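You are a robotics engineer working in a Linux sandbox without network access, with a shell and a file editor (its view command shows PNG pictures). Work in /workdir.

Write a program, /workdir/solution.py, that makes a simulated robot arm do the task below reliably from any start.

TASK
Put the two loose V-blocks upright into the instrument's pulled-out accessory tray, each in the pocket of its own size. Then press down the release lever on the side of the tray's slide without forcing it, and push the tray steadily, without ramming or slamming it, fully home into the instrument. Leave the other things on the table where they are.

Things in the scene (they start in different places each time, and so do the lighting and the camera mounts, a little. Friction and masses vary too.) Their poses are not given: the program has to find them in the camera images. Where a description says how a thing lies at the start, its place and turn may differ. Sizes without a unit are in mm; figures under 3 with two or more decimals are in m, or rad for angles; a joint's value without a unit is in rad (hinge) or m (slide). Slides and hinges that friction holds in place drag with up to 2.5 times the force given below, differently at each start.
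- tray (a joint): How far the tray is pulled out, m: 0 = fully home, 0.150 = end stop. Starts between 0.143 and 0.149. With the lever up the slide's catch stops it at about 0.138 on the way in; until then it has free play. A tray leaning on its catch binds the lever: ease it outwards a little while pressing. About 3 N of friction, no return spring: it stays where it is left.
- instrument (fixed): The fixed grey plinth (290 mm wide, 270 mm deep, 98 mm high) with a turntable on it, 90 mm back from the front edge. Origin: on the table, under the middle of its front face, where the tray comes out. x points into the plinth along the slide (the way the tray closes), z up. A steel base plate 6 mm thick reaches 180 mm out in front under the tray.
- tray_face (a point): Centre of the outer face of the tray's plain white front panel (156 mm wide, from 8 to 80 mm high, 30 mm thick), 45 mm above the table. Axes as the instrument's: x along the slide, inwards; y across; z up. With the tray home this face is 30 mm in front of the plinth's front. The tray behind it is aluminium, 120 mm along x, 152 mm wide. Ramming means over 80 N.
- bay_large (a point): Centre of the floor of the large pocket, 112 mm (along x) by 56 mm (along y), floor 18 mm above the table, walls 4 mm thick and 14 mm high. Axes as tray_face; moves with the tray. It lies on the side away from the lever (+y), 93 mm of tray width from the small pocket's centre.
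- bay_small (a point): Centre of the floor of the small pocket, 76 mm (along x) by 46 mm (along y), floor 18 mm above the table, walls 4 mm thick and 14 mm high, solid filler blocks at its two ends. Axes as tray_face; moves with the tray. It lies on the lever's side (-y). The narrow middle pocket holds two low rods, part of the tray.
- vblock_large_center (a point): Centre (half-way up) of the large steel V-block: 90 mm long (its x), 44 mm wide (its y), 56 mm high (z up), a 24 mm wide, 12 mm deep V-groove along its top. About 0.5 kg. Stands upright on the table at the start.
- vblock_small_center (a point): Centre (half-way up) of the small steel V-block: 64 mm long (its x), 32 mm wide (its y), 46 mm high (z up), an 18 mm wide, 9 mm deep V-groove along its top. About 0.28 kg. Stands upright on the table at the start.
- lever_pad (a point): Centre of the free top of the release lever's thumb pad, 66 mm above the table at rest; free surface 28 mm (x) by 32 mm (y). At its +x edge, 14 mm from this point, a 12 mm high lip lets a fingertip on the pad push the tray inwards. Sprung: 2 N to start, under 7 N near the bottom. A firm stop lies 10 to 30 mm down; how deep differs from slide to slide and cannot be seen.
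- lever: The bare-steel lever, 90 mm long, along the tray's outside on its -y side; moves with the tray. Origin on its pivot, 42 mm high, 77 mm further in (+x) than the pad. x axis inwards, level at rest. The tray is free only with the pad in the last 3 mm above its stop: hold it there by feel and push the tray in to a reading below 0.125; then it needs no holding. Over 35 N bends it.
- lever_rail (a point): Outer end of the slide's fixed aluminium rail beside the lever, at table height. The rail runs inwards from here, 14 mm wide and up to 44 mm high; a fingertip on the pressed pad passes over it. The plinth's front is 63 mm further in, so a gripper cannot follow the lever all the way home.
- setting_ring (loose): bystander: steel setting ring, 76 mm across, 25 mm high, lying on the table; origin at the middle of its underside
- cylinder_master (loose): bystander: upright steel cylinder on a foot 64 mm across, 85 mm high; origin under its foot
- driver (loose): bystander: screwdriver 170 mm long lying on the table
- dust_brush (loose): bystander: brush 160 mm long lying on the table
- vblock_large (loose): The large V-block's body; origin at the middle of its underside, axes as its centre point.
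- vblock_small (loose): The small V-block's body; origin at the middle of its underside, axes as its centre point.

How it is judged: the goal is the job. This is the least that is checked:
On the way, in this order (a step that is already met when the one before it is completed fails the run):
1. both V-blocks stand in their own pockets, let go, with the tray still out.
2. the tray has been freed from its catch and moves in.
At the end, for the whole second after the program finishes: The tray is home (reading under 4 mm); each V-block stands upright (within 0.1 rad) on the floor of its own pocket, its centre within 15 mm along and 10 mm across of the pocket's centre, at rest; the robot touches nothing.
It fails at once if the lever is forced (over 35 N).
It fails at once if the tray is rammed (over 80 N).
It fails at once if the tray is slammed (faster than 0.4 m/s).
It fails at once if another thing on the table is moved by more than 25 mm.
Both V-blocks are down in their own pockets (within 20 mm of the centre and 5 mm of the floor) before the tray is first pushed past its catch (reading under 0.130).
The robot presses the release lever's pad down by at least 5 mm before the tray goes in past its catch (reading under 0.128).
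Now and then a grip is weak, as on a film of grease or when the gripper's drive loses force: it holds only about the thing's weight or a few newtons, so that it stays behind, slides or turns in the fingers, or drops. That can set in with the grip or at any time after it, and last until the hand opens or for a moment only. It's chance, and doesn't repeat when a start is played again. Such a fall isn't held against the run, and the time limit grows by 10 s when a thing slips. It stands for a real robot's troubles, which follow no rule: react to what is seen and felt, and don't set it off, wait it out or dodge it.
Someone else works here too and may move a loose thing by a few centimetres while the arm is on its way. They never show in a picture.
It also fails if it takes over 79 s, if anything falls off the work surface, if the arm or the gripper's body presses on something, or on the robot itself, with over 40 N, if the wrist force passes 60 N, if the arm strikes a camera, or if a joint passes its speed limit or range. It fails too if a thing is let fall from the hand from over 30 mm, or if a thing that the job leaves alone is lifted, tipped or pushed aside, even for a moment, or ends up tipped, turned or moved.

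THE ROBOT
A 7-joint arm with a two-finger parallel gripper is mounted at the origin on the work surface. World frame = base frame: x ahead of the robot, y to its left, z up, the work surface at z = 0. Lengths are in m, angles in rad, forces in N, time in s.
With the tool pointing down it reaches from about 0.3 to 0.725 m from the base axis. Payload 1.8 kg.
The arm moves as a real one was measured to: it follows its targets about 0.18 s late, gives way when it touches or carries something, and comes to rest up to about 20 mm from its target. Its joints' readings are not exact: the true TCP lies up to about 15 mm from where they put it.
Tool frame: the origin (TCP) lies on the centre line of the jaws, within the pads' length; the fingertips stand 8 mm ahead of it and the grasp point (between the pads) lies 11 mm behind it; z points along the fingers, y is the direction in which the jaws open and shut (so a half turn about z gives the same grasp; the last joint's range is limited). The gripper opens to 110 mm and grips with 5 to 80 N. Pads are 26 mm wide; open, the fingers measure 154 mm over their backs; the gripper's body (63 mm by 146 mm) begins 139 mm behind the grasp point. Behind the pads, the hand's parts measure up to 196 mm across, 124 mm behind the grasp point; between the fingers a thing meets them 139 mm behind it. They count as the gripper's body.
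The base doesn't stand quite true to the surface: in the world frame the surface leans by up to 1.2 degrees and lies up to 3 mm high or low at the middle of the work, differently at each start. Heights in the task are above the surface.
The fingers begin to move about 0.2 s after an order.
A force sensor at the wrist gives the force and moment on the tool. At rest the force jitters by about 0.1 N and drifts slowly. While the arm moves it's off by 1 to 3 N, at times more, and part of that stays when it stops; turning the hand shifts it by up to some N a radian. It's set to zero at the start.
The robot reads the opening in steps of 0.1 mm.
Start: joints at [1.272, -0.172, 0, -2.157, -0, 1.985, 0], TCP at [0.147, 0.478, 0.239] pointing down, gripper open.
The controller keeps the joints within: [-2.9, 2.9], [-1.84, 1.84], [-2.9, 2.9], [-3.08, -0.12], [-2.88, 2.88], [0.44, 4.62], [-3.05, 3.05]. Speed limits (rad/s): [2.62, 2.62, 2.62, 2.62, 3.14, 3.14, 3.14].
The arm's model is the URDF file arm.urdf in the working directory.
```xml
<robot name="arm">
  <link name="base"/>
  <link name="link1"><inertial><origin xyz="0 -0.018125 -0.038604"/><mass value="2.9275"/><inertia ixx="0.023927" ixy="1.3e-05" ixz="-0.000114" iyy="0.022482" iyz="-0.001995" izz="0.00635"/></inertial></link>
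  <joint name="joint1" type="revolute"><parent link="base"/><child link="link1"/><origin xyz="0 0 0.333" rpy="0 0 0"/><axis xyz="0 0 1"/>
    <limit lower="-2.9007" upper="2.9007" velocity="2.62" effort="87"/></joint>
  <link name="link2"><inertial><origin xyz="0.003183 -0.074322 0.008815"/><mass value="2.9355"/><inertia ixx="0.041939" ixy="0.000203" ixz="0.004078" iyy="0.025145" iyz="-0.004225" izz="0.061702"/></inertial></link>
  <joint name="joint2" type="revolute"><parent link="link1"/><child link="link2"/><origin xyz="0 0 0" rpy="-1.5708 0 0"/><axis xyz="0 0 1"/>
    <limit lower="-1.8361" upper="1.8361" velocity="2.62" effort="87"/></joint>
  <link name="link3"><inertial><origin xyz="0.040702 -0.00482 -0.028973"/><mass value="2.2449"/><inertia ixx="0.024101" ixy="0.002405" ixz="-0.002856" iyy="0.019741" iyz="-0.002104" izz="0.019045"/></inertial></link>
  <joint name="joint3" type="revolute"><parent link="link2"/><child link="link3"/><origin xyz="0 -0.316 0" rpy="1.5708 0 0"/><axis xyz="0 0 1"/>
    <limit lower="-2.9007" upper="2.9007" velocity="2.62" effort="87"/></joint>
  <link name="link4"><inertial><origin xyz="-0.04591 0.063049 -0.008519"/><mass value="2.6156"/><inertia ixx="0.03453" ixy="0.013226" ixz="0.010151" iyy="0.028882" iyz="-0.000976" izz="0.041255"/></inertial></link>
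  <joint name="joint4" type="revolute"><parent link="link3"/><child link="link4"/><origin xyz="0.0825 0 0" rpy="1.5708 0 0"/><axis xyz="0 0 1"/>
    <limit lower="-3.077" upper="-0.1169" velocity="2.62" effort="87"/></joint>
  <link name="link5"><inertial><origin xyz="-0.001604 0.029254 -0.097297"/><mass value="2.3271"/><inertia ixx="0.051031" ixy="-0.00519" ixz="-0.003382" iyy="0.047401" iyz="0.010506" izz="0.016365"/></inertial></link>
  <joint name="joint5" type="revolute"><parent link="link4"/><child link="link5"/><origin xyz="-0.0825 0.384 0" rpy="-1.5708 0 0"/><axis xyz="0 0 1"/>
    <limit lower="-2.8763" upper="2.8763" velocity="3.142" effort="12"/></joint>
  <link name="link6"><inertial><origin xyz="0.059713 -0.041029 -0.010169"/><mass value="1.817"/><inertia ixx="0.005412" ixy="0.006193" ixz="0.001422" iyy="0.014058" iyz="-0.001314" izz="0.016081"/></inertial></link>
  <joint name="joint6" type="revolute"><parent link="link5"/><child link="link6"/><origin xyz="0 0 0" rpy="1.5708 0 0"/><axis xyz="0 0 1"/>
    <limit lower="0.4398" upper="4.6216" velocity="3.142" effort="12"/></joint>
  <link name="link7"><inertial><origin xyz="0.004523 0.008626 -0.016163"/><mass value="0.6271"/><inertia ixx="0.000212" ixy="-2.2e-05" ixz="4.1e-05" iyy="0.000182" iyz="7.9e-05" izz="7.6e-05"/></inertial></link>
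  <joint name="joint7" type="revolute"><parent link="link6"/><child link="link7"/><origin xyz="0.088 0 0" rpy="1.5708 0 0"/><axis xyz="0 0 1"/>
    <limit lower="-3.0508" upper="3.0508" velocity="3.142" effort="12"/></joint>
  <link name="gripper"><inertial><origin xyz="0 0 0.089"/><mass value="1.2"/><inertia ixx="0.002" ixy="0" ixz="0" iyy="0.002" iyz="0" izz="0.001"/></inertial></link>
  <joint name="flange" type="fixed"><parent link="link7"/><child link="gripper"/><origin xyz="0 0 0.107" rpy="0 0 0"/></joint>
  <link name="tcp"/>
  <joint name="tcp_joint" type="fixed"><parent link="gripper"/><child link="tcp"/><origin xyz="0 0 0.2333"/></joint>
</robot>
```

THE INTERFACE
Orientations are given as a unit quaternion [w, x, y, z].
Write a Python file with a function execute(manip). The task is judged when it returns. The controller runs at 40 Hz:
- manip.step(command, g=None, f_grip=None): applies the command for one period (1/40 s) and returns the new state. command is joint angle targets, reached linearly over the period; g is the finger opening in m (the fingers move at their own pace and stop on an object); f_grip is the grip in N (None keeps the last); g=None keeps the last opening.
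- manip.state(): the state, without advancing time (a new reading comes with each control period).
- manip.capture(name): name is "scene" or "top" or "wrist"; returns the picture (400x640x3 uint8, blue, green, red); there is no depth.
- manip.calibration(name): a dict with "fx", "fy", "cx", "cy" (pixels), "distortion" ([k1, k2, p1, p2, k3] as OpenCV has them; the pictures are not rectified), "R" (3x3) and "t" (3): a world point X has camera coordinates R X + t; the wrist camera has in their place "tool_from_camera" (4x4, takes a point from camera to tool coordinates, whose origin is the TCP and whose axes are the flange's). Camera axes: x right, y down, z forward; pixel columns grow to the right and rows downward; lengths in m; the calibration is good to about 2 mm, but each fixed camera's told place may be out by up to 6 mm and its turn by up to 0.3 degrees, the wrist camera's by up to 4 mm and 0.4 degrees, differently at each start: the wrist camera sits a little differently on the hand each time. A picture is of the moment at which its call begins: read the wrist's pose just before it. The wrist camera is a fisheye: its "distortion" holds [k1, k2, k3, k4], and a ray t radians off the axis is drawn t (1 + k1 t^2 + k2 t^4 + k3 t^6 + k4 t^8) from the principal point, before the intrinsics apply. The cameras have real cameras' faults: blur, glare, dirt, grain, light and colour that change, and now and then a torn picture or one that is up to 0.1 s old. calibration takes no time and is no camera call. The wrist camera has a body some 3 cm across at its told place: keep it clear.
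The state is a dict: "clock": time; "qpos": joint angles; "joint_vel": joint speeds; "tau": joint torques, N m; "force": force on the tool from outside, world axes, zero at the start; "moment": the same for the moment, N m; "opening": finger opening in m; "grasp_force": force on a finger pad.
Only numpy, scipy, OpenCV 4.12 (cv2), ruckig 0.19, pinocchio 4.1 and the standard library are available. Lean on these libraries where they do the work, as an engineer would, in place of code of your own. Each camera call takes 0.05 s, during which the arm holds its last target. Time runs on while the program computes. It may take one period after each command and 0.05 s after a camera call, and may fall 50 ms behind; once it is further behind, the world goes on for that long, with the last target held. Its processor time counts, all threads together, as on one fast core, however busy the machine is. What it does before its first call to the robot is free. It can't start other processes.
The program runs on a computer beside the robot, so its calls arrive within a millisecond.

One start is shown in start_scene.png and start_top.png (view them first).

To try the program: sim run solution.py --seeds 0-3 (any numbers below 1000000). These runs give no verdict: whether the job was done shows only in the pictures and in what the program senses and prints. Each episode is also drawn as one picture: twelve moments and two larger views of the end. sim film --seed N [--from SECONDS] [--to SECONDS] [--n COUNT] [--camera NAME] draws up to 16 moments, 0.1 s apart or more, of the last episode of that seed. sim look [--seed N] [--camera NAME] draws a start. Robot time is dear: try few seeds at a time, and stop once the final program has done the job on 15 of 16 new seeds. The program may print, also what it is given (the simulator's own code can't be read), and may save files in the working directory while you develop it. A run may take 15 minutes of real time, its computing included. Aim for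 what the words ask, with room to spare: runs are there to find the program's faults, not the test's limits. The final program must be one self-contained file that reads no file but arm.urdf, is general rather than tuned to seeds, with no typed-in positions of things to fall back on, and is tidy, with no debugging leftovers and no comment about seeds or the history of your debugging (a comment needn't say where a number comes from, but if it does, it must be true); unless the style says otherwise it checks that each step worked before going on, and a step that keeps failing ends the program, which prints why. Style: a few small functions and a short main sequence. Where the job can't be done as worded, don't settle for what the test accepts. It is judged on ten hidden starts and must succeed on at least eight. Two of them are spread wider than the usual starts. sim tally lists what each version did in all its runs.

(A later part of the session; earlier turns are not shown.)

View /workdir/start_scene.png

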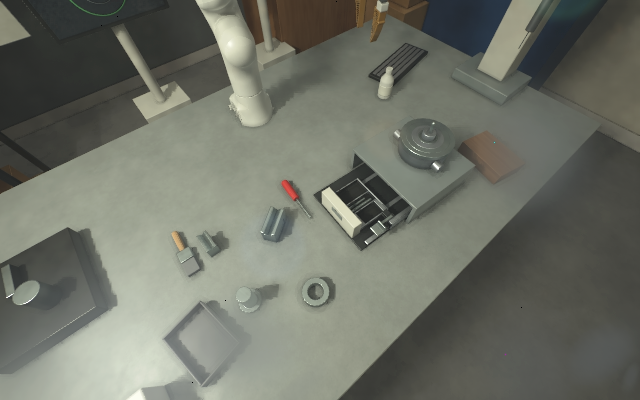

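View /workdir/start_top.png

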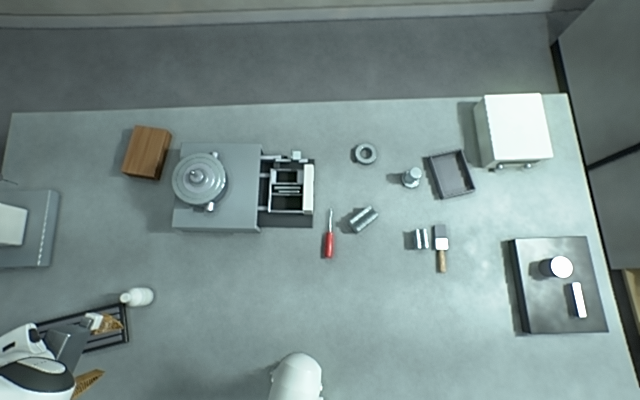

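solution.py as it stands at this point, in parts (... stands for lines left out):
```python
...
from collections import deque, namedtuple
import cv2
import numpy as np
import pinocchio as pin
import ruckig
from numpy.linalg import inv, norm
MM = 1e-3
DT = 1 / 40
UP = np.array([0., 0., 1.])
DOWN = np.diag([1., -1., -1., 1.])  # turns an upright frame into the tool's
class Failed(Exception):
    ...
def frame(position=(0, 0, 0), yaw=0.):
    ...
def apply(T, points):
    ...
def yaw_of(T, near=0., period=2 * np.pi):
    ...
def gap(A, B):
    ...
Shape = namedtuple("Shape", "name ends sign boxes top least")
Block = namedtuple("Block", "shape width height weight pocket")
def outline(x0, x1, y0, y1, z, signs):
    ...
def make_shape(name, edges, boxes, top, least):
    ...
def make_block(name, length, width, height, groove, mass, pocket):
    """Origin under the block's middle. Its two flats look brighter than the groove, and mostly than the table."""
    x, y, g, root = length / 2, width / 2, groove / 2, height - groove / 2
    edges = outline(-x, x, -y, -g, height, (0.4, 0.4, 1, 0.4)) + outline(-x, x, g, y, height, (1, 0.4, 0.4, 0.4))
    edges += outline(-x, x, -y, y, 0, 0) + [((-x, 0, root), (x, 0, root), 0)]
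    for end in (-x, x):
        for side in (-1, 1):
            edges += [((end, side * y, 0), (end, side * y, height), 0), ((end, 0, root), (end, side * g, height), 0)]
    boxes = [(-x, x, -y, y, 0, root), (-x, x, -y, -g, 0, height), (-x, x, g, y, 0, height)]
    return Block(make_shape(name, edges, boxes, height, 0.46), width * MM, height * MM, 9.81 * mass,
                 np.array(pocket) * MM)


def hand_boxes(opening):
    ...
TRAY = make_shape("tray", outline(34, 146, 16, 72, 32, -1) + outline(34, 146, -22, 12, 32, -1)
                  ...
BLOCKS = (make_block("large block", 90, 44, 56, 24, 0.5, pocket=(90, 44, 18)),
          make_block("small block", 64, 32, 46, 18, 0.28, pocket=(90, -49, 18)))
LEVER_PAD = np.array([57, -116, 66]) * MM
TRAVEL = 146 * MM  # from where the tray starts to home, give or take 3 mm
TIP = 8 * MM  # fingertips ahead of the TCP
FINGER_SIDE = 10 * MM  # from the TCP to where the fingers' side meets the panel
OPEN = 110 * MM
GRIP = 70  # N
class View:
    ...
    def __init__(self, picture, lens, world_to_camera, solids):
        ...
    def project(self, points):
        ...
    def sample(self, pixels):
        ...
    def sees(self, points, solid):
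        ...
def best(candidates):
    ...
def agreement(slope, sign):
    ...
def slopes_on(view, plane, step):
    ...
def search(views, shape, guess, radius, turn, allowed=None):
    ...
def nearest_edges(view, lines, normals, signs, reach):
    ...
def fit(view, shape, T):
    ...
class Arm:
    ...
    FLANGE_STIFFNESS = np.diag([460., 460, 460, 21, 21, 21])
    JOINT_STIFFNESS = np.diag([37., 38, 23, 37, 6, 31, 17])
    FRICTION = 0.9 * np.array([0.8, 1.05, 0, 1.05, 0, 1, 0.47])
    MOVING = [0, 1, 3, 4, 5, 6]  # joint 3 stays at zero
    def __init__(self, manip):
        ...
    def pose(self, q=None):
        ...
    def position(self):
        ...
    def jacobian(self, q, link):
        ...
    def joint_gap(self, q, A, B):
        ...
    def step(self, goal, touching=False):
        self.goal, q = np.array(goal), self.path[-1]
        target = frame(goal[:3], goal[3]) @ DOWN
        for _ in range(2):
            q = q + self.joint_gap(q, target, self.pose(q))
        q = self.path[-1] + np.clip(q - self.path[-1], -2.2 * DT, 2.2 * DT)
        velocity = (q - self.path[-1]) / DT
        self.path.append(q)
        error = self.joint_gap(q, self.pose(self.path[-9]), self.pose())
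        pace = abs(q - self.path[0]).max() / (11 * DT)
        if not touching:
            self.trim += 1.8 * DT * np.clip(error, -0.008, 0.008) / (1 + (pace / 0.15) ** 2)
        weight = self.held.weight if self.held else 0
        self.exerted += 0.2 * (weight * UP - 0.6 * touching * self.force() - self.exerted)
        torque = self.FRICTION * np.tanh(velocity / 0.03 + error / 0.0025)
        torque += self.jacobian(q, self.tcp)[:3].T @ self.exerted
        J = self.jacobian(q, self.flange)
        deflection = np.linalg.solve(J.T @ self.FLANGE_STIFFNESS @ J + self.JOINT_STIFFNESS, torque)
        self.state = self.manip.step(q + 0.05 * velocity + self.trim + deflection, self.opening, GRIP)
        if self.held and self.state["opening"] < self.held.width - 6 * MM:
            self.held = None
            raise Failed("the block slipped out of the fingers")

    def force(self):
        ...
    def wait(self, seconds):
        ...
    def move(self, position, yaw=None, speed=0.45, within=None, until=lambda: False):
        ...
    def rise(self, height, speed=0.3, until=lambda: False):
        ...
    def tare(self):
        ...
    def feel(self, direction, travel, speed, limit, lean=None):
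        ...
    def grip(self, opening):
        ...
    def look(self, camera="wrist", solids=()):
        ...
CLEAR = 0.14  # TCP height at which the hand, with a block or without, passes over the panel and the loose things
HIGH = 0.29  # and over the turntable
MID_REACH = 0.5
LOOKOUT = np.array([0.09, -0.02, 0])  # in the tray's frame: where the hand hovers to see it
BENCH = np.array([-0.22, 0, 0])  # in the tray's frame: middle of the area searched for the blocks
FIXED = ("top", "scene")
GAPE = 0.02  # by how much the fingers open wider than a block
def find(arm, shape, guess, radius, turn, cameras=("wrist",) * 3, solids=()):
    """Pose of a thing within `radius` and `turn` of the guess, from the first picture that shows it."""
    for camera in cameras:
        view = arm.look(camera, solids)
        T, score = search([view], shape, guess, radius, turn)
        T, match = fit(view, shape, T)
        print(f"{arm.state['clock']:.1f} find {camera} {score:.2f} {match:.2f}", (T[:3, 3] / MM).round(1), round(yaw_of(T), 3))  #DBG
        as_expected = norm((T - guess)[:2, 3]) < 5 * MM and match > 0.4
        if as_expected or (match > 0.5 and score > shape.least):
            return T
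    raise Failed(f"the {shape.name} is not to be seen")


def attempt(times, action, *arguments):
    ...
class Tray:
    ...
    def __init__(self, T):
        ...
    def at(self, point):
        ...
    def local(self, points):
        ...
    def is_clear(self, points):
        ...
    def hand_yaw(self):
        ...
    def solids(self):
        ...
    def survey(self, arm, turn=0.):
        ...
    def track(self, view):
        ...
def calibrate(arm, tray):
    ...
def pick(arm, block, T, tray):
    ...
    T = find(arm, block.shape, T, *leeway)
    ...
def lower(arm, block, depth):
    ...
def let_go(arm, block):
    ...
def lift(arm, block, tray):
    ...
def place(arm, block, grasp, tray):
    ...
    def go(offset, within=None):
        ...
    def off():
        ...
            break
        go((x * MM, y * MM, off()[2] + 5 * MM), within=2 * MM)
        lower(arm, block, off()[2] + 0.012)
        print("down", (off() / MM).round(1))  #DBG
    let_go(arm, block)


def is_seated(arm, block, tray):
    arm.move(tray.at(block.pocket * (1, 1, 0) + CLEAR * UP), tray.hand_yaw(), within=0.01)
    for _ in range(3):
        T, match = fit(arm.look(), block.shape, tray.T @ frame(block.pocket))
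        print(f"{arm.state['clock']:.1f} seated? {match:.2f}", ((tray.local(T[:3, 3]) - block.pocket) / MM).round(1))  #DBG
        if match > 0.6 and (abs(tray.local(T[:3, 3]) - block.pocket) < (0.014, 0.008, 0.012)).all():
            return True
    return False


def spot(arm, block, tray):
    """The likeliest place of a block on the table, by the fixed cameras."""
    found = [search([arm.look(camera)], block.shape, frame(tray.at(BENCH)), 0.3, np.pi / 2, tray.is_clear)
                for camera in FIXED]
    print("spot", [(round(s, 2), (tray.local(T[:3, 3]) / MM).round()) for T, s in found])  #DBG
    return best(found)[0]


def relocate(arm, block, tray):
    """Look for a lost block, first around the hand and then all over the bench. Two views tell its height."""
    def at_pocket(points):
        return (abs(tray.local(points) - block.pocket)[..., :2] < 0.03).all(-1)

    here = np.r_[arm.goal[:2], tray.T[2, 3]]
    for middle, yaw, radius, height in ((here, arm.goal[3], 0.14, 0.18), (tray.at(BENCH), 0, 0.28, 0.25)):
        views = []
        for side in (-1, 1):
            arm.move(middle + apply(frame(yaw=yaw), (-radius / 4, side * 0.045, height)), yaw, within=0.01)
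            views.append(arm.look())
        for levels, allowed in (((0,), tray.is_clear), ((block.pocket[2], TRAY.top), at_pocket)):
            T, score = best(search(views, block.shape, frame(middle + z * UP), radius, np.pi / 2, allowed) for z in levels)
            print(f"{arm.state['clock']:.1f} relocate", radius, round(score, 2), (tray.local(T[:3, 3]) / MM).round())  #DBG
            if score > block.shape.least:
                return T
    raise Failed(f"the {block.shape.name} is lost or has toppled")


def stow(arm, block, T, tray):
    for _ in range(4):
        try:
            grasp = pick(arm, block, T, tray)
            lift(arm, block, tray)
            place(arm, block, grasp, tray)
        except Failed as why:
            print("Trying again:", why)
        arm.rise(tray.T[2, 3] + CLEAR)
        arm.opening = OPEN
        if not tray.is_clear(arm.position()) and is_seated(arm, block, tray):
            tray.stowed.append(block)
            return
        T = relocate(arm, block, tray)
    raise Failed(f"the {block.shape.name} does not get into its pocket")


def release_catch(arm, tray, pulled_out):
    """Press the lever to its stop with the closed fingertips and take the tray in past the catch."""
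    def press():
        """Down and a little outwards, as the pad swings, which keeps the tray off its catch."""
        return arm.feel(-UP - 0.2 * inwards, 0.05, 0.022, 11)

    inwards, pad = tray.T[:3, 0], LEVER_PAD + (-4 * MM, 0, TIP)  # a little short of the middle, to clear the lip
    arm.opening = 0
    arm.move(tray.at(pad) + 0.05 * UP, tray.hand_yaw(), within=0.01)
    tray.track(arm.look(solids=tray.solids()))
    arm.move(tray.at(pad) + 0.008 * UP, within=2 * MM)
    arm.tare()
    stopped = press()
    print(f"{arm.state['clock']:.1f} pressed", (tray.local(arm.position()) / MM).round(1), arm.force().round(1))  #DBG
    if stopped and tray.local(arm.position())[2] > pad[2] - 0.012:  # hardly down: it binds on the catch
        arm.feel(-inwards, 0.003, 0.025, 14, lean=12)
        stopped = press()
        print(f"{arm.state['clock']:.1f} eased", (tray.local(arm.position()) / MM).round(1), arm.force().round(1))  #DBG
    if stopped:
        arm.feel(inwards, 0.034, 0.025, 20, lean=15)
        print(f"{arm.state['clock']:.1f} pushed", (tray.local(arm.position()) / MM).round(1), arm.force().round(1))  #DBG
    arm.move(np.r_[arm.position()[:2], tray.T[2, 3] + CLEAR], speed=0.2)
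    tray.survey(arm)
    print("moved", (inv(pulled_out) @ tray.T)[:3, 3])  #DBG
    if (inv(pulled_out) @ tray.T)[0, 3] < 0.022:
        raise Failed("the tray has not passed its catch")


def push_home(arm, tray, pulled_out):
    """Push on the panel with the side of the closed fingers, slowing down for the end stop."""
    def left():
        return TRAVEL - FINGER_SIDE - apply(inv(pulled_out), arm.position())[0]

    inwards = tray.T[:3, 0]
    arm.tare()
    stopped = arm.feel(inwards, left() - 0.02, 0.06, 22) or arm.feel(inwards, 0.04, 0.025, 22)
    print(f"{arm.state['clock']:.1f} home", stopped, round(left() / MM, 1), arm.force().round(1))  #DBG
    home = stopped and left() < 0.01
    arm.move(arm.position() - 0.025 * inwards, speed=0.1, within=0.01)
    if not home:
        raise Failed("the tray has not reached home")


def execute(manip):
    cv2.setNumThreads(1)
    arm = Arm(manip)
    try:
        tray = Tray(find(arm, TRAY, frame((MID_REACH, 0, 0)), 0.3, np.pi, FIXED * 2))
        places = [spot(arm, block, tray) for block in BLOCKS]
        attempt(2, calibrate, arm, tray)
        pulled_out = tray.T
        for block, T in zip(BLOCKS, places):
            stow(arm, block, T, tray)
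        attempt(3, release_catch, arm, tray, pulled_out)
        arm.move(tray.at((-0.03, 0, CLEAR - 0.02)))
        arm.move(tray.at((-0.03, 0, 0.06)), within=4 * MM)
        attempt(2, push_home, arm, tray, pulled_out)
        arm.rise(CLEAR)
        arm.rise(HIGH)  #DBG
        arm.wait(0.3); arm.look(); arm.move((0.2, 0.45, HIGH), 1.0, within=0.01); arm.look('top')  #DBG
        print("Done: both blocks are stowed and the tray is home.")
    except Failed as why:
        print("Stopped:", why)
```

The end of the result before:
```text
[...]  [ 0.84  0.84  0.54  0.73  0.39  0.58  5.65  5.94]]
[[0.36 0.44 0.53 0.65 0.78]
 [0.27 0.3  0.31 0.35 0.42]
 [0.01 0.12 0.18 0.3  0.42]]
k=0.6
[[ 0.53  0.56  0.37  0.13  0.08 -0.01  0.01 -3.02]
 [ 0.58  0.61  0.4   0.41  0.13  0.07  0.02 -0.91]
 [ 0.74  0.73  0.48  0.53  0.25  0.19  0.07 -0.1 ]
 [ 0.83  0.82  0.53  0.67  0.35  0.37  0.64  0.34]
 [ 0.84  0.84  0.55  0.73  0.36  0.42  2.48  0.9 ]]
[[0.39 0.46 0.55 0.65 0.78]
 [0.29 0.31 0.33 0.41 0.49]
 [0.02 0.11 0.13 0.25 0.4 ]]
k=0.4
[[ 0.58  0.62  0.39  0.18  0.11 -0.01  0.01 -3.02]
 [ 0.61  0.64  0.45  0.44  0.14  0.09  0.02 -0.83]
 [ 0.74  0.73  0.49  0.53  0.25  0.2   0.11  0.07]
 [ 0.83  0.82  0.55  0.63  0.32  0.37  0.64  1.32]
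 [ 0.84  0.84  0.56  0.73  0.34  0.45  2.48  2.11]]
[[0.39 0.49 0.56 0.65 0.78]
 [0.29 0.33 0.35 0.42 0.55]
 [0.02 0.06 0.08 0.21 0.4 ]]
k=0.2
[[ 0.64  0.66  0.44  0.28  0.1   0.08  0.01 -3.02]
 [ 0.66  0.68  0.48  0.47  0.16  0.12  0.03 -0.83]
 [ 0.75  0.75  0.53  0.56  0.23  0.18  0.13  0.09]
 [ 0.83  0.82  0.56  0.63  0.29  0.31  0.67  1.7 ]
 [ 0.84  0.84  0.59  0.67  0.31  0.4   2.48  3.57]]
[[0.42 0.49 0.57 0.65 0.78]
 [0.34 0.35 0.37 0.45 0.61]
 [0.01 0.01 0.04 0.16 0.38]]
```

```bash
cd /workdir; python3 - <<'E'
s=open('solution.py').read()
def rep(a,b):
    global s
    assert a in s,a
    s=s.replace(a,b)
def between(a,b,new):
    global s
    i=s.index(a); j=s.index(b,i); s=s[:i]+new+s[j:]
s=''.join(l for l in s.splitlines(True) if '#DBG' not in l)
rep("(0.4, 0.4, 1, 0.4)","(0.5, 0.5, 1, 0.5)"); rep("(1, 0.4, 0.4, 0.4)","(1, 0.5, 0.5, 0.5)")
rep("height, 0.46)","height, 0.48)"); rep("32, 0.28)","32, 0.25)")
rep("pad[2] - 0.012","pad[2] - 0.009")
rep("        q = self.path[-1] + np.clip(","        q = np.clip(q, self.model.lowerPositionLimit + 0.1, self.model.upperPositionLimit - 0.1)\n        q = self.path[-1] + np.clip(")
between("def spot(","def stow(",'''def spot(arm, block, tray):
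    """The likeliest place of a block on the table, by the fixed cameras."""
    return best(search([arm.look(camera)], block.shape, frame(tray.at(BENCH)), 0.3, np.pi / 2, tray.is_clear)
                for camera in FIXED)[0]


def scan(arm, middle, yaw, back, height):
    """Two wrist pictures from either side of a place; together they tell heights apart."""
    views = []
    for side in (-0.045, 0.045):
        arm.move(middle + apply(frame(yaw=yaw), (-back, side, height)), yaw, within=0.01)
        views.append(arm.look())
    return views


def relocate(arm, block, tray):
    """Look for a lost block: under the hand, around it, at its pocket, and then all over the bench."""
    def at_pocket(points):
        return (abs(tray.local(points) - block.pocket)[..., :2] < 0.03).all(-1)

    def among(views, centre, radius, allowed=tray.is_clear):
        return search(views, block.shape, frame(centre), radius, np.pi / 2, allowed)

    here, sure = np.r_[arm.goal[:2], tray.T[2, 3]], block.shape.least + 0.07
    arm.wait(0.4)
    T, score = among([arm.look()], here, 0.06)
    if score < sure:
        views = scan(arm, here, arm.goal[3], 0.035, 0.18)
        T, score = best([among(views, here, 0.14)]
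                        + [among(views, here + z * UP, 0.14, at_pocket) for z in (block.pocket[2], TRAY.top)])
    if score < sure:
        T, score = best([(T, score), among(scan(arm, tray.at(BENCH), 0, 0.07, 0.25), tray.at(BENCH), 0.28)])
    if score < block.shape.least:
        raise Failed(f"the {block.shape.name} is lost or has toppled")
    return T


''')
rep("def stow(arm, block, T, tray):\n",'def stow(arm, block, T, tray):\n    """Put a block into its pocket, fetching it again until it is seen to stand there."""\n')
rep("            tray.stowed.append(block)\n","            tray.stowed.append(block)\n            print(f\"The {block.shape.name} stands in its pocket.\")\n")
rep("def is_seated(arm, block, tray):\n",'def is_seated(arm, block, tray):\n    """Whether the block is seen upright on the floor of its pocket."""\n')
rep("        arm.rise(CLEAR)\n","        arm.rise(CLEAR)\n        arm.wait(0.3)\n")
rep("    stopped = arm.feel(inwards, left() - 0.02","    stopped = arm.feel(inwards, left() - 0.02")
rep("as_expected = norm((T - guess)[:2, 3]) < 5 * MM and match > 0.4","as_expected = norm((T - guess)[:2, 3]) < 5 * MM and match > 0.45")
open('solution.py','w').write(s)
E
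cat solution.py; awk 'length>120' solution.py
cat > inj3.py <<'E'

_place = place; _lower = lower
def place(arm, block, grasp, tray):
    global TR; TR = tray
    _place(arm, block, grasp + ((0.013, 0, 0) if block is BLOCKS[0] else (0, -.0095, 0)), tray)
def lower(arm, block, depth):
    _lower(arm, block, depth); print('lowered', round(arm.state['clock'], 1), (TR.local(arm.position()) / MM).round(1))
E
rm d/r*; cat solution.py rec.py inj3.py > dev.py; sim run dev.py --seeds 139
```

```text
"""Stow two V-blocks in the instrument's tray, release the slide's catch and push the tray home.

A fixed camera tells roughly where things are. Every precise move is then aimed with the wrist
camera, by fitting a model of the thing's edges to the picture, and is ended by feel.
"""
from collections import deque, namedtuple

import cv2
import numpy as np
import pinocchio as pin
import ruckig
from numpy.linalg import inv, norm

MM = 1e-3
DT = 1 / 40
UP = np.array([0., 0., 1.])
DOWN = np.diag([1., -1., -1., 1.])  # turns an upright frame into the tool's


class Failed(Exception):
    """A step that did not work."""


def frame(position=(0, 0, 0), yaw=0.):
    return pin.SE3(pin.exp3(yaw * UP), np.array(position, float)).homogeneous


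def apply(T, points):
    return np.asarray(points) @ T[:3, :3].T + T[:3, 3]


def yaw_of(T, near=0., period=2 * np.pi):
    """Heading of T's x axis, as the equivalent angle closest to `near`."""
    return near + (np.arctan2(T[1, 0], T[0, 0]) - near + period / 2) % period - period / 2


def gap(A, B):
    """Shift and rotation vector that lead from pose B to pose A."""
    return np.r_[A[:3, 3] - B[:3, 3], pin.log3(A[:3, :3] @ B[:3, :3].T)]


# ---------------------------------------------------------------- shapes (entered in mm)

# ends: edge pieces; sign: from +1 (surely brighter on the left) over 0 (unknown) to -1; boxes: solids
# that hide edges; top: height of the plane whose edges are searched for; least: search score that counts.
Shape = namedtuple("Shape", "name ends sign boxes top least")
Block = namedtuple("Block", "shape width height weight pocket")


def outline(x0, x1, y0, y1, z, signs):
    """The edges of a level rectangle, anticlockwise from the one at y0."""
    corners = [(x0, y0, z), (x1, y0, z), (x1, y1, z), (x0, y1, z)]
    return list(zip(corners, corners[1:] + corners[:1], np.broadcast_to(signs, 4)))


def make_shape(name, edges, boxes, top, least):
    ends, signs = [], []
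    for a, b, sign in edges:
        points = np.linspace(a, b, max(1, round(norm(np.subtract(a, b)) / 22)) + 1)
        ends += zip(points[:-1], points[1:])
        signs += [sign] * (len(points) - 1)
    return Shape(name, np.array(ends) * MM, np.array(signs), np.reshape(boxes, (-1, 3, 2)) * MM, top * MM, least)


def make_block(name, length, width, height, groove, mass, pocket):
    """Origin under the block's middle. Its two flats look brighter than the groove, and mostly than the table."""
    x, y, g, root = length / 2, width / 2, groove / 2, height - groove / 2
    edges = outline(-x, x, -y, -g, height, (0.5, 0.5, 1, 0.5)) + outline(-x, x, g, y, height, (1, 0.5, 0.5, 0.5))
    edges += outline(-x, x, -y, y, 0, 0) + [((-x, 0, root), (x, 0, root), 0)]
    for end in (-x, x):
        for side in (-1, 1):
            edges += [((end, side * y, 0), (end, side * y, height), 0), ((end, 0, root), (end, side * g, height), 0)]
    boxes = [(-x, x, -y, y, 0, root), (-x, x, -y, -g, 0, height), (-x, x, g, y, 0, height)]
    return Block(make_shape(name, edges, boxes, height, 0.48), width * MM, height * MM, 9.81 * mass,
                 np.array(pocket) * MM)


def hand_boxes(opening):
    """Solids around the fingers and the gripper's body, in the tool frame."""
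    y = opening / 2 / MM
    finger = [(-11, 11, y - 1, y + 9, -25, 10), (-14, 14, y - 1, y + 17, -65, -25),
              (-18, 18, y - 1, y + 30, -135, -65), (-25, 25, y - 5, y + 48, -160, -125)]
    other = [(x0, x1, -y1, -y0, z0, z1) for x0, x1, y0, y1, z0, z1 in finger]
    return np.reshape(finger + other + [(-40, 36, -100, 100, -230, -145)], (-1, 3, 2)) * MM


# The tray's frame lies on the table under the middle of its face, x along the slide.
TRAY = make_shape("tray", outline(34, 146, 16, 72, 32, -1) + outline(34, 146, -22, 12, 32, -1)
                  + outline(52, 128, -72, -26, 32, -1) + outline(30, 150, -76, 76, 32, 1)[:3]
                  + outline(0, 30, -78, 78, 80, 1), [(0, 30, -78, 78, 8, 80)], 32, 0.25)
BLOCKS = (make_block("large block", 90, 44, 56, 24, 0.5, pocket=(90, 44, 18)),
          make_block("small block", 64, 32, 46, 18, 0.28, pocket=(90, -49, 18)))
LEVER_PAD = np.array([57, -116, 66]) * MM
TRAVEL = 146 * MM  # from where the tray starts to home, give or take 3 mm
TIP = 8 * MM  # fingertips ahead of the TCP
FINGER_SIDE = 10 * MM  # from the TCP to where the fingers' side meets the panel
OPEN = 110 * MM
GRIP = 70  # N


# ---------------------------------------------------------------- seeing

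class View:
    """A picture, the camera's pose at that moment, and the solids that stand in its way."""

    def __init__(self, picture, lens, world_to_camera, solids):
        grey = cv2.cvtColor(picture, cv2.COLOR_BGR2GRAY).astype(np.float32)
        self.grey = cv2.GaussianBlur(grey, (0, 0), 0.7)
        self.lens, self.T, self.solids = lens, world_to_camera, solids

    def project(self, points):
        P, lens, k = apply(self.T, points), self.lens, np.asarray(self.lens["distortion"])
        r = np.hypot(P[..., 0], P[..., 1]) + 1e-12
        t, k = (np.arctan2(r, P[..., 2]), k) if len(k) == 4 else (r / P[..., 2], k[[0, 1, 4]])
        scale = t * np.polyval([*k[::-1], 1], t * t) / r
        return P[..., :2] * scale[..., None] * (lens["fx"], lens["fy"]) + (lens["cx"], lens["cy"])

    def sample(self, pixels):
        grid = pixels.reshape(len(pixels), -1, 2).astype(np.float32)
        values = cv2.remap(self.grey, grid, None, cv2.INTER_CUBIC, borderMode=cv2.BORDER_REPLICATE)
        return np.maximum(values, 0).reshape(pixels.shape[:-1])

    def sees(self, points, solid):
        """Which points are in the picture and hidden neither by the known solids nor by `solid`."""
        pixels = self.project(points)
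        seen = ((pixels > 3) & (pixels < np.array(self.grey.shape[::-1]) - 4)).all(1)
        for T, boxes in [*self.solids, solid]:
            eye = inv(self.T @ T)[:3, 3]
            rays = apply(inv(T), points) - eye + 1e-12
            t = (boxes + (0.4 * MM, -0.4 * MM) - eye[:, None]) / rays[:, None, :, None]
            enter, leave = t.min(3).max(2), t.max(3).min(2)
            seen &= ~((enter < leave) & (enter < 1) & (leave > 0)).any(1)
        return seen


def best(candidates):
    return max(candidates, key=lambda candidate: candidate[1])


def agreement(slope, sign):
    """How much a brightness slope looks like an edge of that sign."""
    return sign * slope + (1 - abs(sign)) * abs(slope)


def slopes_on(view, plane, step):
    """Brightness slopes of the picture rectified to `plane`, across its x and y axes, squashed to +-1."""
    flat, smear = np.log(view.sample(view.project(plane)) + 10), int(20 * MM / step) | 1
    across = [cv2.Sobel(flat, -1, 0, 1, ksize=1), cv2.Sobel(flat, -1, 1, 0, ksize=1)]
    floor = np.float32(50 * step)
    return np.array([cv2.blur(s / (abs(s) + floor), size) for s, size in zip(across, [(smear, 1), (1, 3)])])


def search(views, shape, guess, radius, turn, allowed=None):
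    """Best level pose within `radius` and `turn` of the guess, and its score, from 0 to 1.

    The shape's top edges are slid over the pictures, at those places for which `allowed` holds.
    """
    step = np.clip(radius / 100, 1.5 * MM, 3 * MM)
    on_top = (shape.ends[:, :, 2] == shape.top).all(1)
    along = shape.ends[on_top, 1] - shape.ends[on_top, 0]
    signs = (shape.sign[on_top] * np.sign(along[:, 0] - along[:, 1])).astype(np.float32)
    kinds = list(zip(abs(along).argmax(1), signs))
    cells = np.round(shape.ends[on_top].mean(1)[:, :2] / step).astype(int)
    n, pad = int(radius / step), abs(cells).max() + 6
    ticks = np.arange(-n - pad, n + pad + 1) * step
    plane = np.stack(np.broadcast_arrays(ticks, ticks[:, None], shape.top), -1)
    found = []
    for yaw in yaw_of(guess) + np.linspace(-turn, turn, round(turn / 0.05) + 1):
        T = frame(guess[:3, 3], yaw)
        points = apply(T, plane)
        slopes = sum(slopes_on(view, points, step) for view in views)
        maps = {(axis, sign): agreement(slopes[axis], sign) for axis, sign in set(kinds)}
        score = sum(maps[kind][j:j + 2 * n + 1, i:i + 2 * n + 1] for (i, j), kind in zip(cells + pad, kinds))
        if allowed:
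            score *= allowed(points[pad:-pad, pad:-pad])
        _, peak, _, (i, j) = cv2.minMaxLoc(score)
        found.append((T @ frame(((i - n) * step, (j - n) * step, 0)), peak / len(signs) / len(views)))
    return best(found)


def nearest_edges(view, lines, normals, signs, reach):
    """For each projected piece: the offset in pixels of the picture's edge, and its signed strength."""
    offsets = np.arange(-8, 8.1, 0.5)
    profile = view.sample(lines[:, :, None] + normals[:, None, None] * offsets[:, None]).mean(1)
    slope = np.gradient(profile, 0.5, axis=1) / (profile.mean(1, keepdims=True) + 15)
    rise = np.maximum(agreement(slope, signs[:, None]), 0)
    a, b, c = rise[:, :-2], rise[:, 1:-1], rise[:, 2:]
    strength = np.where((b >= a) & (b > c), b / (b + 0.03), 0)
    at = np.arange(len(b)), (strength * np.exp(-0.5 * (offsets[1:-1] / reach) ** 2)).argmax(1)
    between = np.clip(0.25 * (a - c)[at] / np.minimum((a - 2 * b + c)[at], -1e-9), -0.5, 0.5)
    return offsets[1:-1][at[1]] + between, strength[at] * np.sign(slope[:, 1:-1][at])


def fit(view, shape, T):
    """Refine pose T on the picture's edges. Returns it and how well it matches, from 0 to 1.

    A seventh unknown is the bloom, by which bright faces look larger than they are.
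    """
    spread = np.array([0.02, 0.02, 0.01, 0.015, 0.015, 0.1, 0.4])  # expected shifts, turns and bloom
    prior, total = np.diag(spread ** -2), np.zeros(7)
    local = np.linspace(shape.ends[:, 0], shape.ends[:, 1], 9, axis=1)[:, 1:-1]
    for reach in (4, 3, 2, 1.5, 1, 1):
        points = apply(T, local)
        lines = view.project(points)
        along = lines[:, -1] - lines[:, 0]
        length = norm(along, axis=1)
        use = view.sees(points[:, ::3].reshape(-1, 3), (T, shape.boxes)).reshape(-1, 3).all(1) & (length > 2)
        if use.sum() < 8:
            return T, 0.
        normals, size = along[use, ::-1] * (1, -1) / length[use, None], np.minimum(length[use] / 12, 1)
        offset, strength = nearest_edges(view, lines[use], normals, shape.sign[use], reach)
        nudged = view.project(points[use, 3, None] + 1e-4 * T[:3, :3].T) - lines[use, 3, None]
        shift = (nudged * normals[:, None]).sum(2) / 1e-4
        J = np.c_[shift, np.cross(local[use, 3], shift), -strength]
        offset += total[6] * strength
        weight = 4 * abs(strength) * size / (1 + (offset / (0.7 * reach)) ** 2)
        change = np.linalg.solve(prior + J.T @ (J * weight[:, None]), J.T @ (weight * offset) - prior @ total)
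        total += change
        T = T @ pin.exp6(change[:6]).homogeneous
    return T, np.average(abs(strength) * np.exp(-0.5 * offset ** 2), weights=size * np.where(shape.sign[use], 1, 0.01))


# ---------------------------------------------------------------- moving

class Arm:
    """Leads the TCP, pointing down, to goals (x, y, z, yaw).

    The arm is a soft spring with sticky joints, so its targets are shifted by as much as friction
    and load deflect it, and an integrator removes what is left.
    """
    # Fitted to recorded moves of the arm.
    FLANGE_STIFFNESS = np.diag([460., 460, 460, 21, 21, 21])
    JOINT_STIFFNESS = np.diag([37., 38, 23, 37, 6, 31, 17])
    FRICTION = 0.9 * np.array([0.8, 1.05, 0, 1.05, 0, 1, 0.47])
    MOVING = [0, 1, 3, 4, 5, 6]  # joint 3 stays at zero

    def __init__(self, manip):
        self.model = pin.buildModelFromUrdf("arm.urdf")
        self.data = self.model.createData()
        self.tcp, self.flange = self.model.getFrameId("tcp"), self.model.getFrameId("gripper")
        self.manip, self.state = manip, manip.state()
        self.path = deque([np.array(self.state["qpos"])] * 12, 12)
        self.goal = np.r_[self.position(), yaw_of(self.pose())]
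        self.trim, self.exerted, self.zero = np.zeros(7), np.zeros(3), np.zeros(3)
        self.opening, self.held, self.camera_error = OPEN, None, np.zeros(3)

    def pose(self, q=None):
        pin.framesForwardKinematics(self.model, self.data, np.asarray(self.state["qpos"] if q is None else q))
        return self.data.oMf[self.tcp].homogeneous.copy()

    def position(self):
        return self.pose()[:3, 3]

    def jacobian(self, q, link):
        return pin.computeFrameJacobian(self.model, self.data, q, link, pin.LOCAL_WORLD_ALIGNED).copy()

    def joint_gap(self, q, A, B):
        J, dq = self.jacobian(q, self.tcp)[:, self.MOVING], np.zeros(7)
        dq[self.MOVING] = np.linalg.solve(J.T @ J + 1e-4 * np.eye(6), J.T @ gap(A, B))
        return dq

    def step(self, goal, touching=False):
        self.goal, q = np.array(goal), self.path[-1]
        target = frame(goal[:3], goal[3]) @ DOWN
        for _ in range(2):
            q = q + self.joint_gap(q, target, self.pose(q))
        q = np.clip(q, self.model.lowerPositionLimit + 0.1, self.model.upperPositionLimit - 0.1)
        q = self.path[-1] + np.clip(q - self.path[-1], -2.2 * DT, 2.2 * DT)
        velocity = (q - self.path[-1]) / DT
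        self.path.append(q)
        error = self.joint_gap(q, self.pose(self.path[-9]), self.pose())
        pace = abs(q - self.path[0]).max() / (11 * DT)
        if not touching:
            self.trim += 1.8 * DT * np.clip(error, -0.008, 0.008) / (1 + (pace / 0.15) ** 2)
        weight = self.held.weight if self.held else 0
        self.exerted += 0.2 * (weight * UP - 0.6 * touching * self.force() - self.exerted)
        torque = self.FRICTION * np.tanh(velocity / 0.03 + error / 0.0025)
        torque += self.jacobian(q, self.tcp)[:3].T @ self.exerted
        J = self.jacobian(q, self.flange)
        deflection = np.linalg.solve(J.T @ self.FLANGE_STIFFNESS @ J + self.JOINT_STIFFNESS, torque)
        self.state = self.manip.step(q + 0.05 * velocity + self.trim + deflection, self.opening, GRIP)
        if self.held and self.state["opening"] < self.held.width - 6 * MM:
            self.held = None
            raise Failed("the block slipped out of the fingers")

    def force(self):
        return self.state["force"] - self.zero

    def wait(self, seconds):
        for _ in range(round(seconds / DT)):
            self.step(self.goal)

    def move(self, position, yaw=None, speed=0.45, within=None, until=lambda: False):
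        """Go straight to a goal and, if asked, settle `within` a distance. True if `until` cut it short."""
        planner, now, then = ruckig.Ruckig(4, DT), ruckig.InputParameter(4), ruckig.OutputParameter(4)
        goal = np.r_[position, self.goal[3] if yaw is None else yaw]
        now.current_position, now.target_position = self.goal, goal
        now.max_velocity, now.max_acceleration, now.max_jerk = [speed] * 3 + [1.7], [1] * 3 + [4], [6] * 3 + [25]
        now.synchronization = ruckig.Synchronization.Phase
        while planner.update(now, then) == ruckig.Result.Working:
            self.step(then.new_position)
            then.pass_to_input(now)
            if until():
                return True
        self.step(goal)
        if within:
            self.wait(0.3)
            for _ in range(40):
                if norm(self.position() - position) < within and norm(self.state["joint_vel"]) < 0.04:
                    break
                self.step(goal)
        return False

    def rise(self, height, speed=0.3, until=lambda: False):
        return self.move(np.r_[self.goal[:2], max(height, self.goal[2])], speed=speed, until=until)

    def tare(self):
        self.zero = np.array(self.state["force"])

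    def feel(self, direction, travel, speed, limit, lean=None):
        """Advance by `travel`, leaning down with `lean` N if given; True if `limit` N stopped it."""
        start = self.position()
        for _ in range(round((travel + 0.05) / speed / DT)):
            if -self.force() @ direction > limit:
                return True
            if (self.position() - start) @ direction > travel:
                return False
            give = 0 if lean is None else 0.003 * (self.force()[2] - lean)
            self.step(self.goal + DT * np.r_[speed * direction + give * UP, 0], touching=True)
        return True

    def grip(self, opening):
        """Set the opening and wait for the fingers to stop; returns the opening reached."""
        self.opening = opening
        self.wait(0.3)
        for _ in range(20):
            before = self.state["opening"]
            self.wait(0.1)
            if abs(self.state["opening"] - before) < 0.4 * MM:
                break
        return self.state["opening"]

    def look(self, camera="wrist", solids=()):
        self.state, lens = self.manip.state(), self.manip.calibration(camera)
        picture, hand = self.manip.capture(camera), self.pose()
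        if camera == "wrist":
            T = inv(hand @ frame(-self.camera_error) @ lens["tool_from_camera"])
        else:
            T = pin.SE3(np.array(lens["R"]), np.array(lens["t"])).homogeneous
        return View(picture, lens, T, [(hand, hand_boxes(self.state["opening"])), *solids])


# ---------------------------------------------------------------- the job

CLEAR = 0.14  # TCP height at which the hand, with a block or without, passes over the panel and the loose things
HIGH = 0.29  # and over the turntable
MID_REACH = 0.5
LOOKOUT = np.array([0.09, -0.02, 0])  # in the tray's frame: where the hand hovers to see it
BENCH = np.array([-0.22, 0, 0])  # in the tray's frame: middle of the area searched for the blocks
FIXED = ("top", "scene")
GAPE = 0.02  # by how much the fingers open wider than a block


def find(arm, shape, guess, radius, turn, cameras=("wrist",) * 3, solids=()):
    """Pose of a thing within `radius` and `turn` of the guess, from the first picture that shows it."""
    for camera in cameras:
        view = arm.look(camera, solids)
        T, score = search([view], shape, guess, radius, turn)
        T, match = fit(view, shape, T)
        as_expected = norm((T - guess)[:2, 3]) < 5 * MM and match > 0.45
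        if as_expected or (match > 0.5 and score > shape.least):
            return T
    raise Failed(f"the {shape.name} is not to be seen")


def attempt(times, action, *arguments):
    """Repeat an action until it works; its last failure ends the job."""
    for left in reversed(range(times)):
        try:
            return action(*arguments)
        except Failed as why:
            if not left:
                raise
            print("Trying again:", why)


class Tray:
    """Where the tray is, and which blocks stand in it."""

    def __init__(self, T):
        self.T, self.stowed = T, []

    def at(self, point):
        return apply(self.T, point)

    def local(self, points):
        return apply(inv(self.T), points)

    def is_clear(self, points):
        """Whether points lie in front of the instrument or beside it."""
        local = self.local(points)
        return (local[..., 0] < -0.01) | (abs(local[..., 1]) > 0.145)

    def hand_yaw(self):
        """Jaws across the slide, camera away from the plinth."""
        return yaw_of(self.T, np.pi) - np.pi

    def solids(self):
        return [(self.T @ frame(block.pocket), block.shape.boxes) for block in self.stowed]

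    def survey(self, arm, turn=0.):
        """Find the tray afresh from above."""
        arm.move(self.at(LOOKOUT + (CLEAR + 0.02) * UP), self.hand_yaw() + turn, within=0.01)
        self.T = find(arm, TRAY, self.T, 0.05, 0.1, solids=self.solids())

    def track(self, view):
        """Refine the pose; False if the picture is too poor for that."""
        guesses = self.T, search([view], TRAY, self.T, 0.012, 0)[0]
        T, match = best(fit(view, TRAY, guess) for guess in guesses)
        if match > 0.55:
            self.T = T
        return match > 0.55


def calibrate(arm, tray):
    """Find how far the wrist camera sits from its told place: after a half turn, the tray seems twice that far off."""
    arm.move(tray.at(LOOKOUT + HIGH * UP), tray.hand_yaw() + np.pi)
    tray.survey(arm, np.pi)
    before = tray.at(LOOKOUT)
    tray.survey(arm)
    error = arm.pose()[:3, :3].T @ (tray.at(LOOKOUT) - before) * (0.5, 0.5, 0)
    if norm(error) > 0.01:
        raise Failed("the two views of the tray disagree")
    arm.camera_error = error
    tray.T = frame(-arm.pose()[:3, :3] @ error) @ tray.T


def pick(arm, block, T, tray):
    """Grip the block across its middle; returns where its origin lies in the tool frame."""
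    # Inside the tray, walls and rods look much like a block, so the search is kept narrow there.
    leeway = (0.07, 0.8) if tray.is_clear(T[:3, 3]) else (0.012, 0.2)
    arm.opening = OPEN
    arm.move(np.r_[T[:2, 3], tray.T[2, 3] + CLEAR], yaw_of(T, np.arctan2(T[1, 3], T[0, 3]) - 1, np.pi), within=0.01)
    T = find(arm, block.shape, T, *leeway)
    arm.opening = block.width + GAPE
    for _ in range(3):
        arm.move(T[:3, 3] + (block.height + 0.035) * UP, yaw_of(T, arm.goal[3], np.pi), within=3 * MM)
        before, T = T, find(arm, block.shape, T, *leeway)
        if norm((T - before)[:2, 3]) < 5 * MM:
            break
    arm.tare()
    if arm.move(T[:3, 3] + (0.47 * block.height + TIP) * UP, yaw_of(T, arm.goal[3], np.pi), 0.07, until=lambda: arm.force()[2] > 7):
        raise Failed(f"the fingers met something on the way down to the {block.shape.name}")
    arm.wait(0.15)
    width = arm.grip(block.width - 0.014)
    if abs(width - block.width) > 5 * MM:
        arm.grip(block.width + GAPE)
        raise Failed(f"the fingers closed to {width / MM:.0f} mm, not on the {block.shape.name}")
    arm.held = block
    return apply(inv(arm.pose()), T[:3, 3]) * (1, 0, 1)  # the jaws have centred it


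def lower(arm, block, depth):
    """Lower the block by up to `depth`, until it rests on something."""
    arm.tare()
    arm.feel(-UP, depth, 0.025, block.weight + 2)


def let_go(arm, block):
    arm.held = None
    arm.move(arm.position())
    arm.grip(block.width + GAPE)


def lift(arm, block, tray):
    """Lift the block clear; if the grip weakens meanwhile, put it back."""
    start = arm.position()
    if arm.rise(tray.T[2, 3] + CLEAR, 0.2, until=lambda: arm.state["grasp_force"] < 0.8 * GRIP):
        arm.move(np.r_[start[:2], min(arm.position()[2], start[2] + 0.025)], speed=0.2)
        arm.wait(0.3)
        lower(arm, block, arm.position()[2] - start[2])
        let_go(arm, block)
        raise Failed(f"the grip on the {block.shape.name} was weak")


def place(arm, block, grasp, tray):
    """Carry the block to its pocket, line it up by sight and set it down by feel."""
    def go(offset, within=None):
        hand = frame(yaw=tray.hand_yaw()) @ DOWN
        arm.move(tray.at(block.pocket + offset) - apply(hand, grasp), tray.hand_yaw(), 0.35, within)

    def off():
        return tray.local(apply(arm.pose(), grasp)) - block.pocket

    go((CLEAR - block.pocket[2] - grasp[2]) * UP)
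    go(0.04 * UP, within=4 * MM)
    for _ in range(4):
        in_hand = (arm.pose() @ frame(grasp) @ DOWN, block.shape.boxes)
        if tray.track(arm.look(solids=[in_hand, *tray.solids()])) and norm(off()[:2]) < 2 * MM:
            break
        go(0.026 * UP, within=2 * MM)
    lower(arm, block, off()[2] + 0.012)
    # If it stops high it may be on a wall, so feel around. If that changes nothing, it has slid in the fingers.
    for x, y in ((0, 4), (0, -4), (4, 0), (-4, 0), (0, 0)):
        if off()[2] < 4.5 * MM:
            break
        go((x * MM, y * MM, off()[2] + 5 * MM), within=2 * MM)
        lower(arm, block, off()[2] + 0.012)
    let_go(arm, block)


def is_seated(arm, block, tray):
    """Whether the block is seen upright on the floor of its pocket."""
    arm.move(tray.at(block.pocket * (1, 1, 0) + CLEAR * UP), tray.hand_yaw(), within=0.01)
    for _ in range(3):
        T, match = fit(arm.look(), block.shape, tray.T @ frame(block.pocket))
        if match > 0.6 and (abs(tray.local(T[:3, 3]) - block.pocket) < (0.014, 0.008, 0.012)).all():
            return True
    return False


def spot(arm, block, tray):
    """The likeliest place of a block on the table, by the fixed cameras."""
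    return best(search([arm.look(camera)], block.shape, frame(tray.at(BENCH)), 0.3, np.pi / 2, tray.is_clear)
                for camera in FIXED)[0]


def scan(arm, middle, yaw, back, height):
    """Two wrist pictures from either side of a place; together they tell heights apart."""
    views = []
    for side in (-0.045, 0.045):
        arm.move(middle + apply(frame(yaw=yaw), (-back, side, height)), yaw, within=0.01)
        views.append(arm.look())
    return views


def relocate(arm, block, tray):
    """Look for a lost block: under the hand, around it, at its pocket, and then all over the bench."""
    def at_pocket(points):
        return (abs(tray.local(points) - block.pocket)[..., :2] < 0.03).all(-1)

    def among(views, centre, radius, allowed=tray.is_clear):
        return search(views, block.shape, frame(centre), radius, np.pi / 2, allowed)

    here, sure = np.r_[arm.goal[:2], tray.T[2, 3]], block.shape.least + 0.07
    arm.wait(0.4)
    T, score = among([arm.look()], here, 0.06)
    if score < sure:
        views = scan(arm, here, arm.goal[3], 0.035, 0.18)
        T, score = best([among(views, here, 0.14)]
                        + [among(views, here + z * UP, 0.14, at_pocket) for z in (block.pocket[2], TRAY.top)])
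    if score < sure:
        T, score = best([(T, score), among(scan(arm, tray.at(BENCH), 0, 0.07, 0.25), tray.at(BENCH), 0.28)])
    if score < block.shape.least:
        raise Failed(f"the {block.shape.name} is lost or has toppled")
    return T


def stow(arm, block, T, tray):
    """Put a block into its pocket, fetching it again until it is seen to stand there."""
    for _ in range(4):
        try:
            grasp = pick(arm, block, T, tray)
            lift(arm, block, tray)
            place(arm, block, grasp, tray)
        except Failed as why:
            print("Trying again:", why)
        arm.rise(tray.T[2, 3] + CLEAR)
        arm.opening = OPEN
        if not tray.is_clear(arm.position()) and is_seated(arm, block, tray):
            tray.stowed.append(block)
            print(f"The {block.shape.name} stands in its pocket.")
            return
        T = relocate(arm, block, tray)
    raise Failed(f"the {block.shape.name} does not get into its pocket")


def release_catch(arm, tray, pulled_out):
    """Press the lever to its stop with the closed fingertips and take the tray in past the catch."""
    def press():
        """Down and a little outwards, as the pad swings, which keeps the tray off its catch."""
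        return arm.feel(-UP - 0.2 * inwards, 0.05, 0.022, 11)

    inwards, pad = tray.T[:3, 0], LEVER_PAD + (-4 * MM, 0, TIP)  # a little short of the middle, to clear the lip
    arm.opening = 0
    arm.move(tray.at(pad) + 0.05 * UP, tray.hand_yaw(), within=0.01)
    tray.track(arm.look(solids=tray.solids()))
    arm.move(tray.at(pad) + 0.008 * UP, within=2 * MM)
    arm.tare()
    stopped = press()
    if stopped and tray.local(arm.position())[2] > pad[2] - 0.009:  # hardly down: it binds on the catch
        arm.feel(-inwards, 0.003, 0.025, 14, lean=12)
        stopped = press()
    if stopped:
        arm.feel(inwards, 0.034, 0.025, 20, lean=15)
    arm.move(np.r_[arm.position()[:2], tray.T[2, 3] + CLEAR], speed=0.2)
    tray.survey(arm)
    if (inv(pulled_out) @ tray.T)[0, 3] < 0.022:
        raise Failed("the tray has not passed its catch")


def push_home(arm, tray, pulled_out):
    """Push on the panel with the side of the closed fingers, slowing down for the end stop."""
    def left():
        return TRAVEL - FINGER_SIDE - apply(inv(pulled_out), arm.position())[0]

    inwards = tray.T[:3, 0]
    arm.tare()
    stopped = arm.feel(inwards, left() - 0.02, 0.06, 22) or arm.feel(inwards, 0.04, 0.025, 22)
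    home = stopped and left() < 0.01
    arm.move(arm.position() - 0.025 * inwards, speed=0.1, within=0.01)
    if not home:
        raise Failed("the tray has not reached home")


def execute(manip):
    cv2.setNumThreads(1)
    arm = Arm(manip)
    try:
        tray = Tray(find(arm, TRAY, frame((MID_REACH, 0, 0)), 0.3, np.pi, FIXED * 2))
        places = [spot(arm, block, tray) for block in BLOCKS]
        attempt(2, calibrate, arm, tray)
        pulled_out = tray.T
        for block, T in zip(BLOCKS, places):
            stow(arm, block, T, tray)
        attempt(3, release_catch, arm, tray, pulled_out)
        arm.move(tray.at((-0.03, 0, CLEAR - 0.02)))
        arm.move(tray.at((-0.03, 0, 0.06)), within=4 * MM)
        attempt(2, push_home, arm, tray, pulled_out)
        arm.rise(CLEAR)
        arm.wait(0.3)
        print("Done: both blocks are stowed and the tray is home.")
    except Failed as why:
        print("Stopped:", why)
    if arm.move(T[:3, 3] + (0.47 * block.height + TIP) * UP, yaw_of(T, arm.goal[3], np.pi), 0.07, until=lambda: arm.force()[2] > 7):
seed 139: stopped at 79.00 s: out of time (79.0 s, 2.38 s of it while the program computed)
  peaks (forces smoothed over 0.04 s; joint_speed as a share of its limit): {'wrist_N': 10.21, 'joint_speed': 0.67}
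  printed:
    lowered 16.2 [102.4  41.9  67.1]
    lowered 18.0 [102.3  49.3  67.1]
    lowered 19.5 [103.3  41.   67.1]
    lowered 21.0 [105.1  46.   67.3]
    lowered 22.7 [98.5 44.3 55. ]
    The large block stands in its pocket.
    lowered 35.4 [ 89.  -38.3  56.7]
    lowered 36.8 [ 88.4 -34.2  56.6]
    lowered 38.4 [ 89.1 -42.   42.7]
    lowered 50.7 [ 89.8 -41.2  78.8]
    lowered 51.8 [ 89.2 -34.1  79.1]
    lowered 53.4 [ 90.1 -42.4  65.1]
    lowered 55.4 [ 93.3 -40.7  65.4]
    lowered 57.2 [ 87.2 -40.5  65.1]
    lowered 58.5 [ 90.  -40.8  64.9]
    lowered 71.1 [ 90.6 -39.9  67.1]
    lowered 72.3 [ 89.9 -34.3  67.1]
    lowered 73.9 [ 90.3 -41.9  53.2]
    lowered 75.7 [ 93.4 -41.   53.2]
    lowered 77.0 [ 86.8 -40.6  53. ]
    saved d/r0_20745.pkl
seed 139 drawn, picture: /workdir/pics/film_30_139.png
1 run
```

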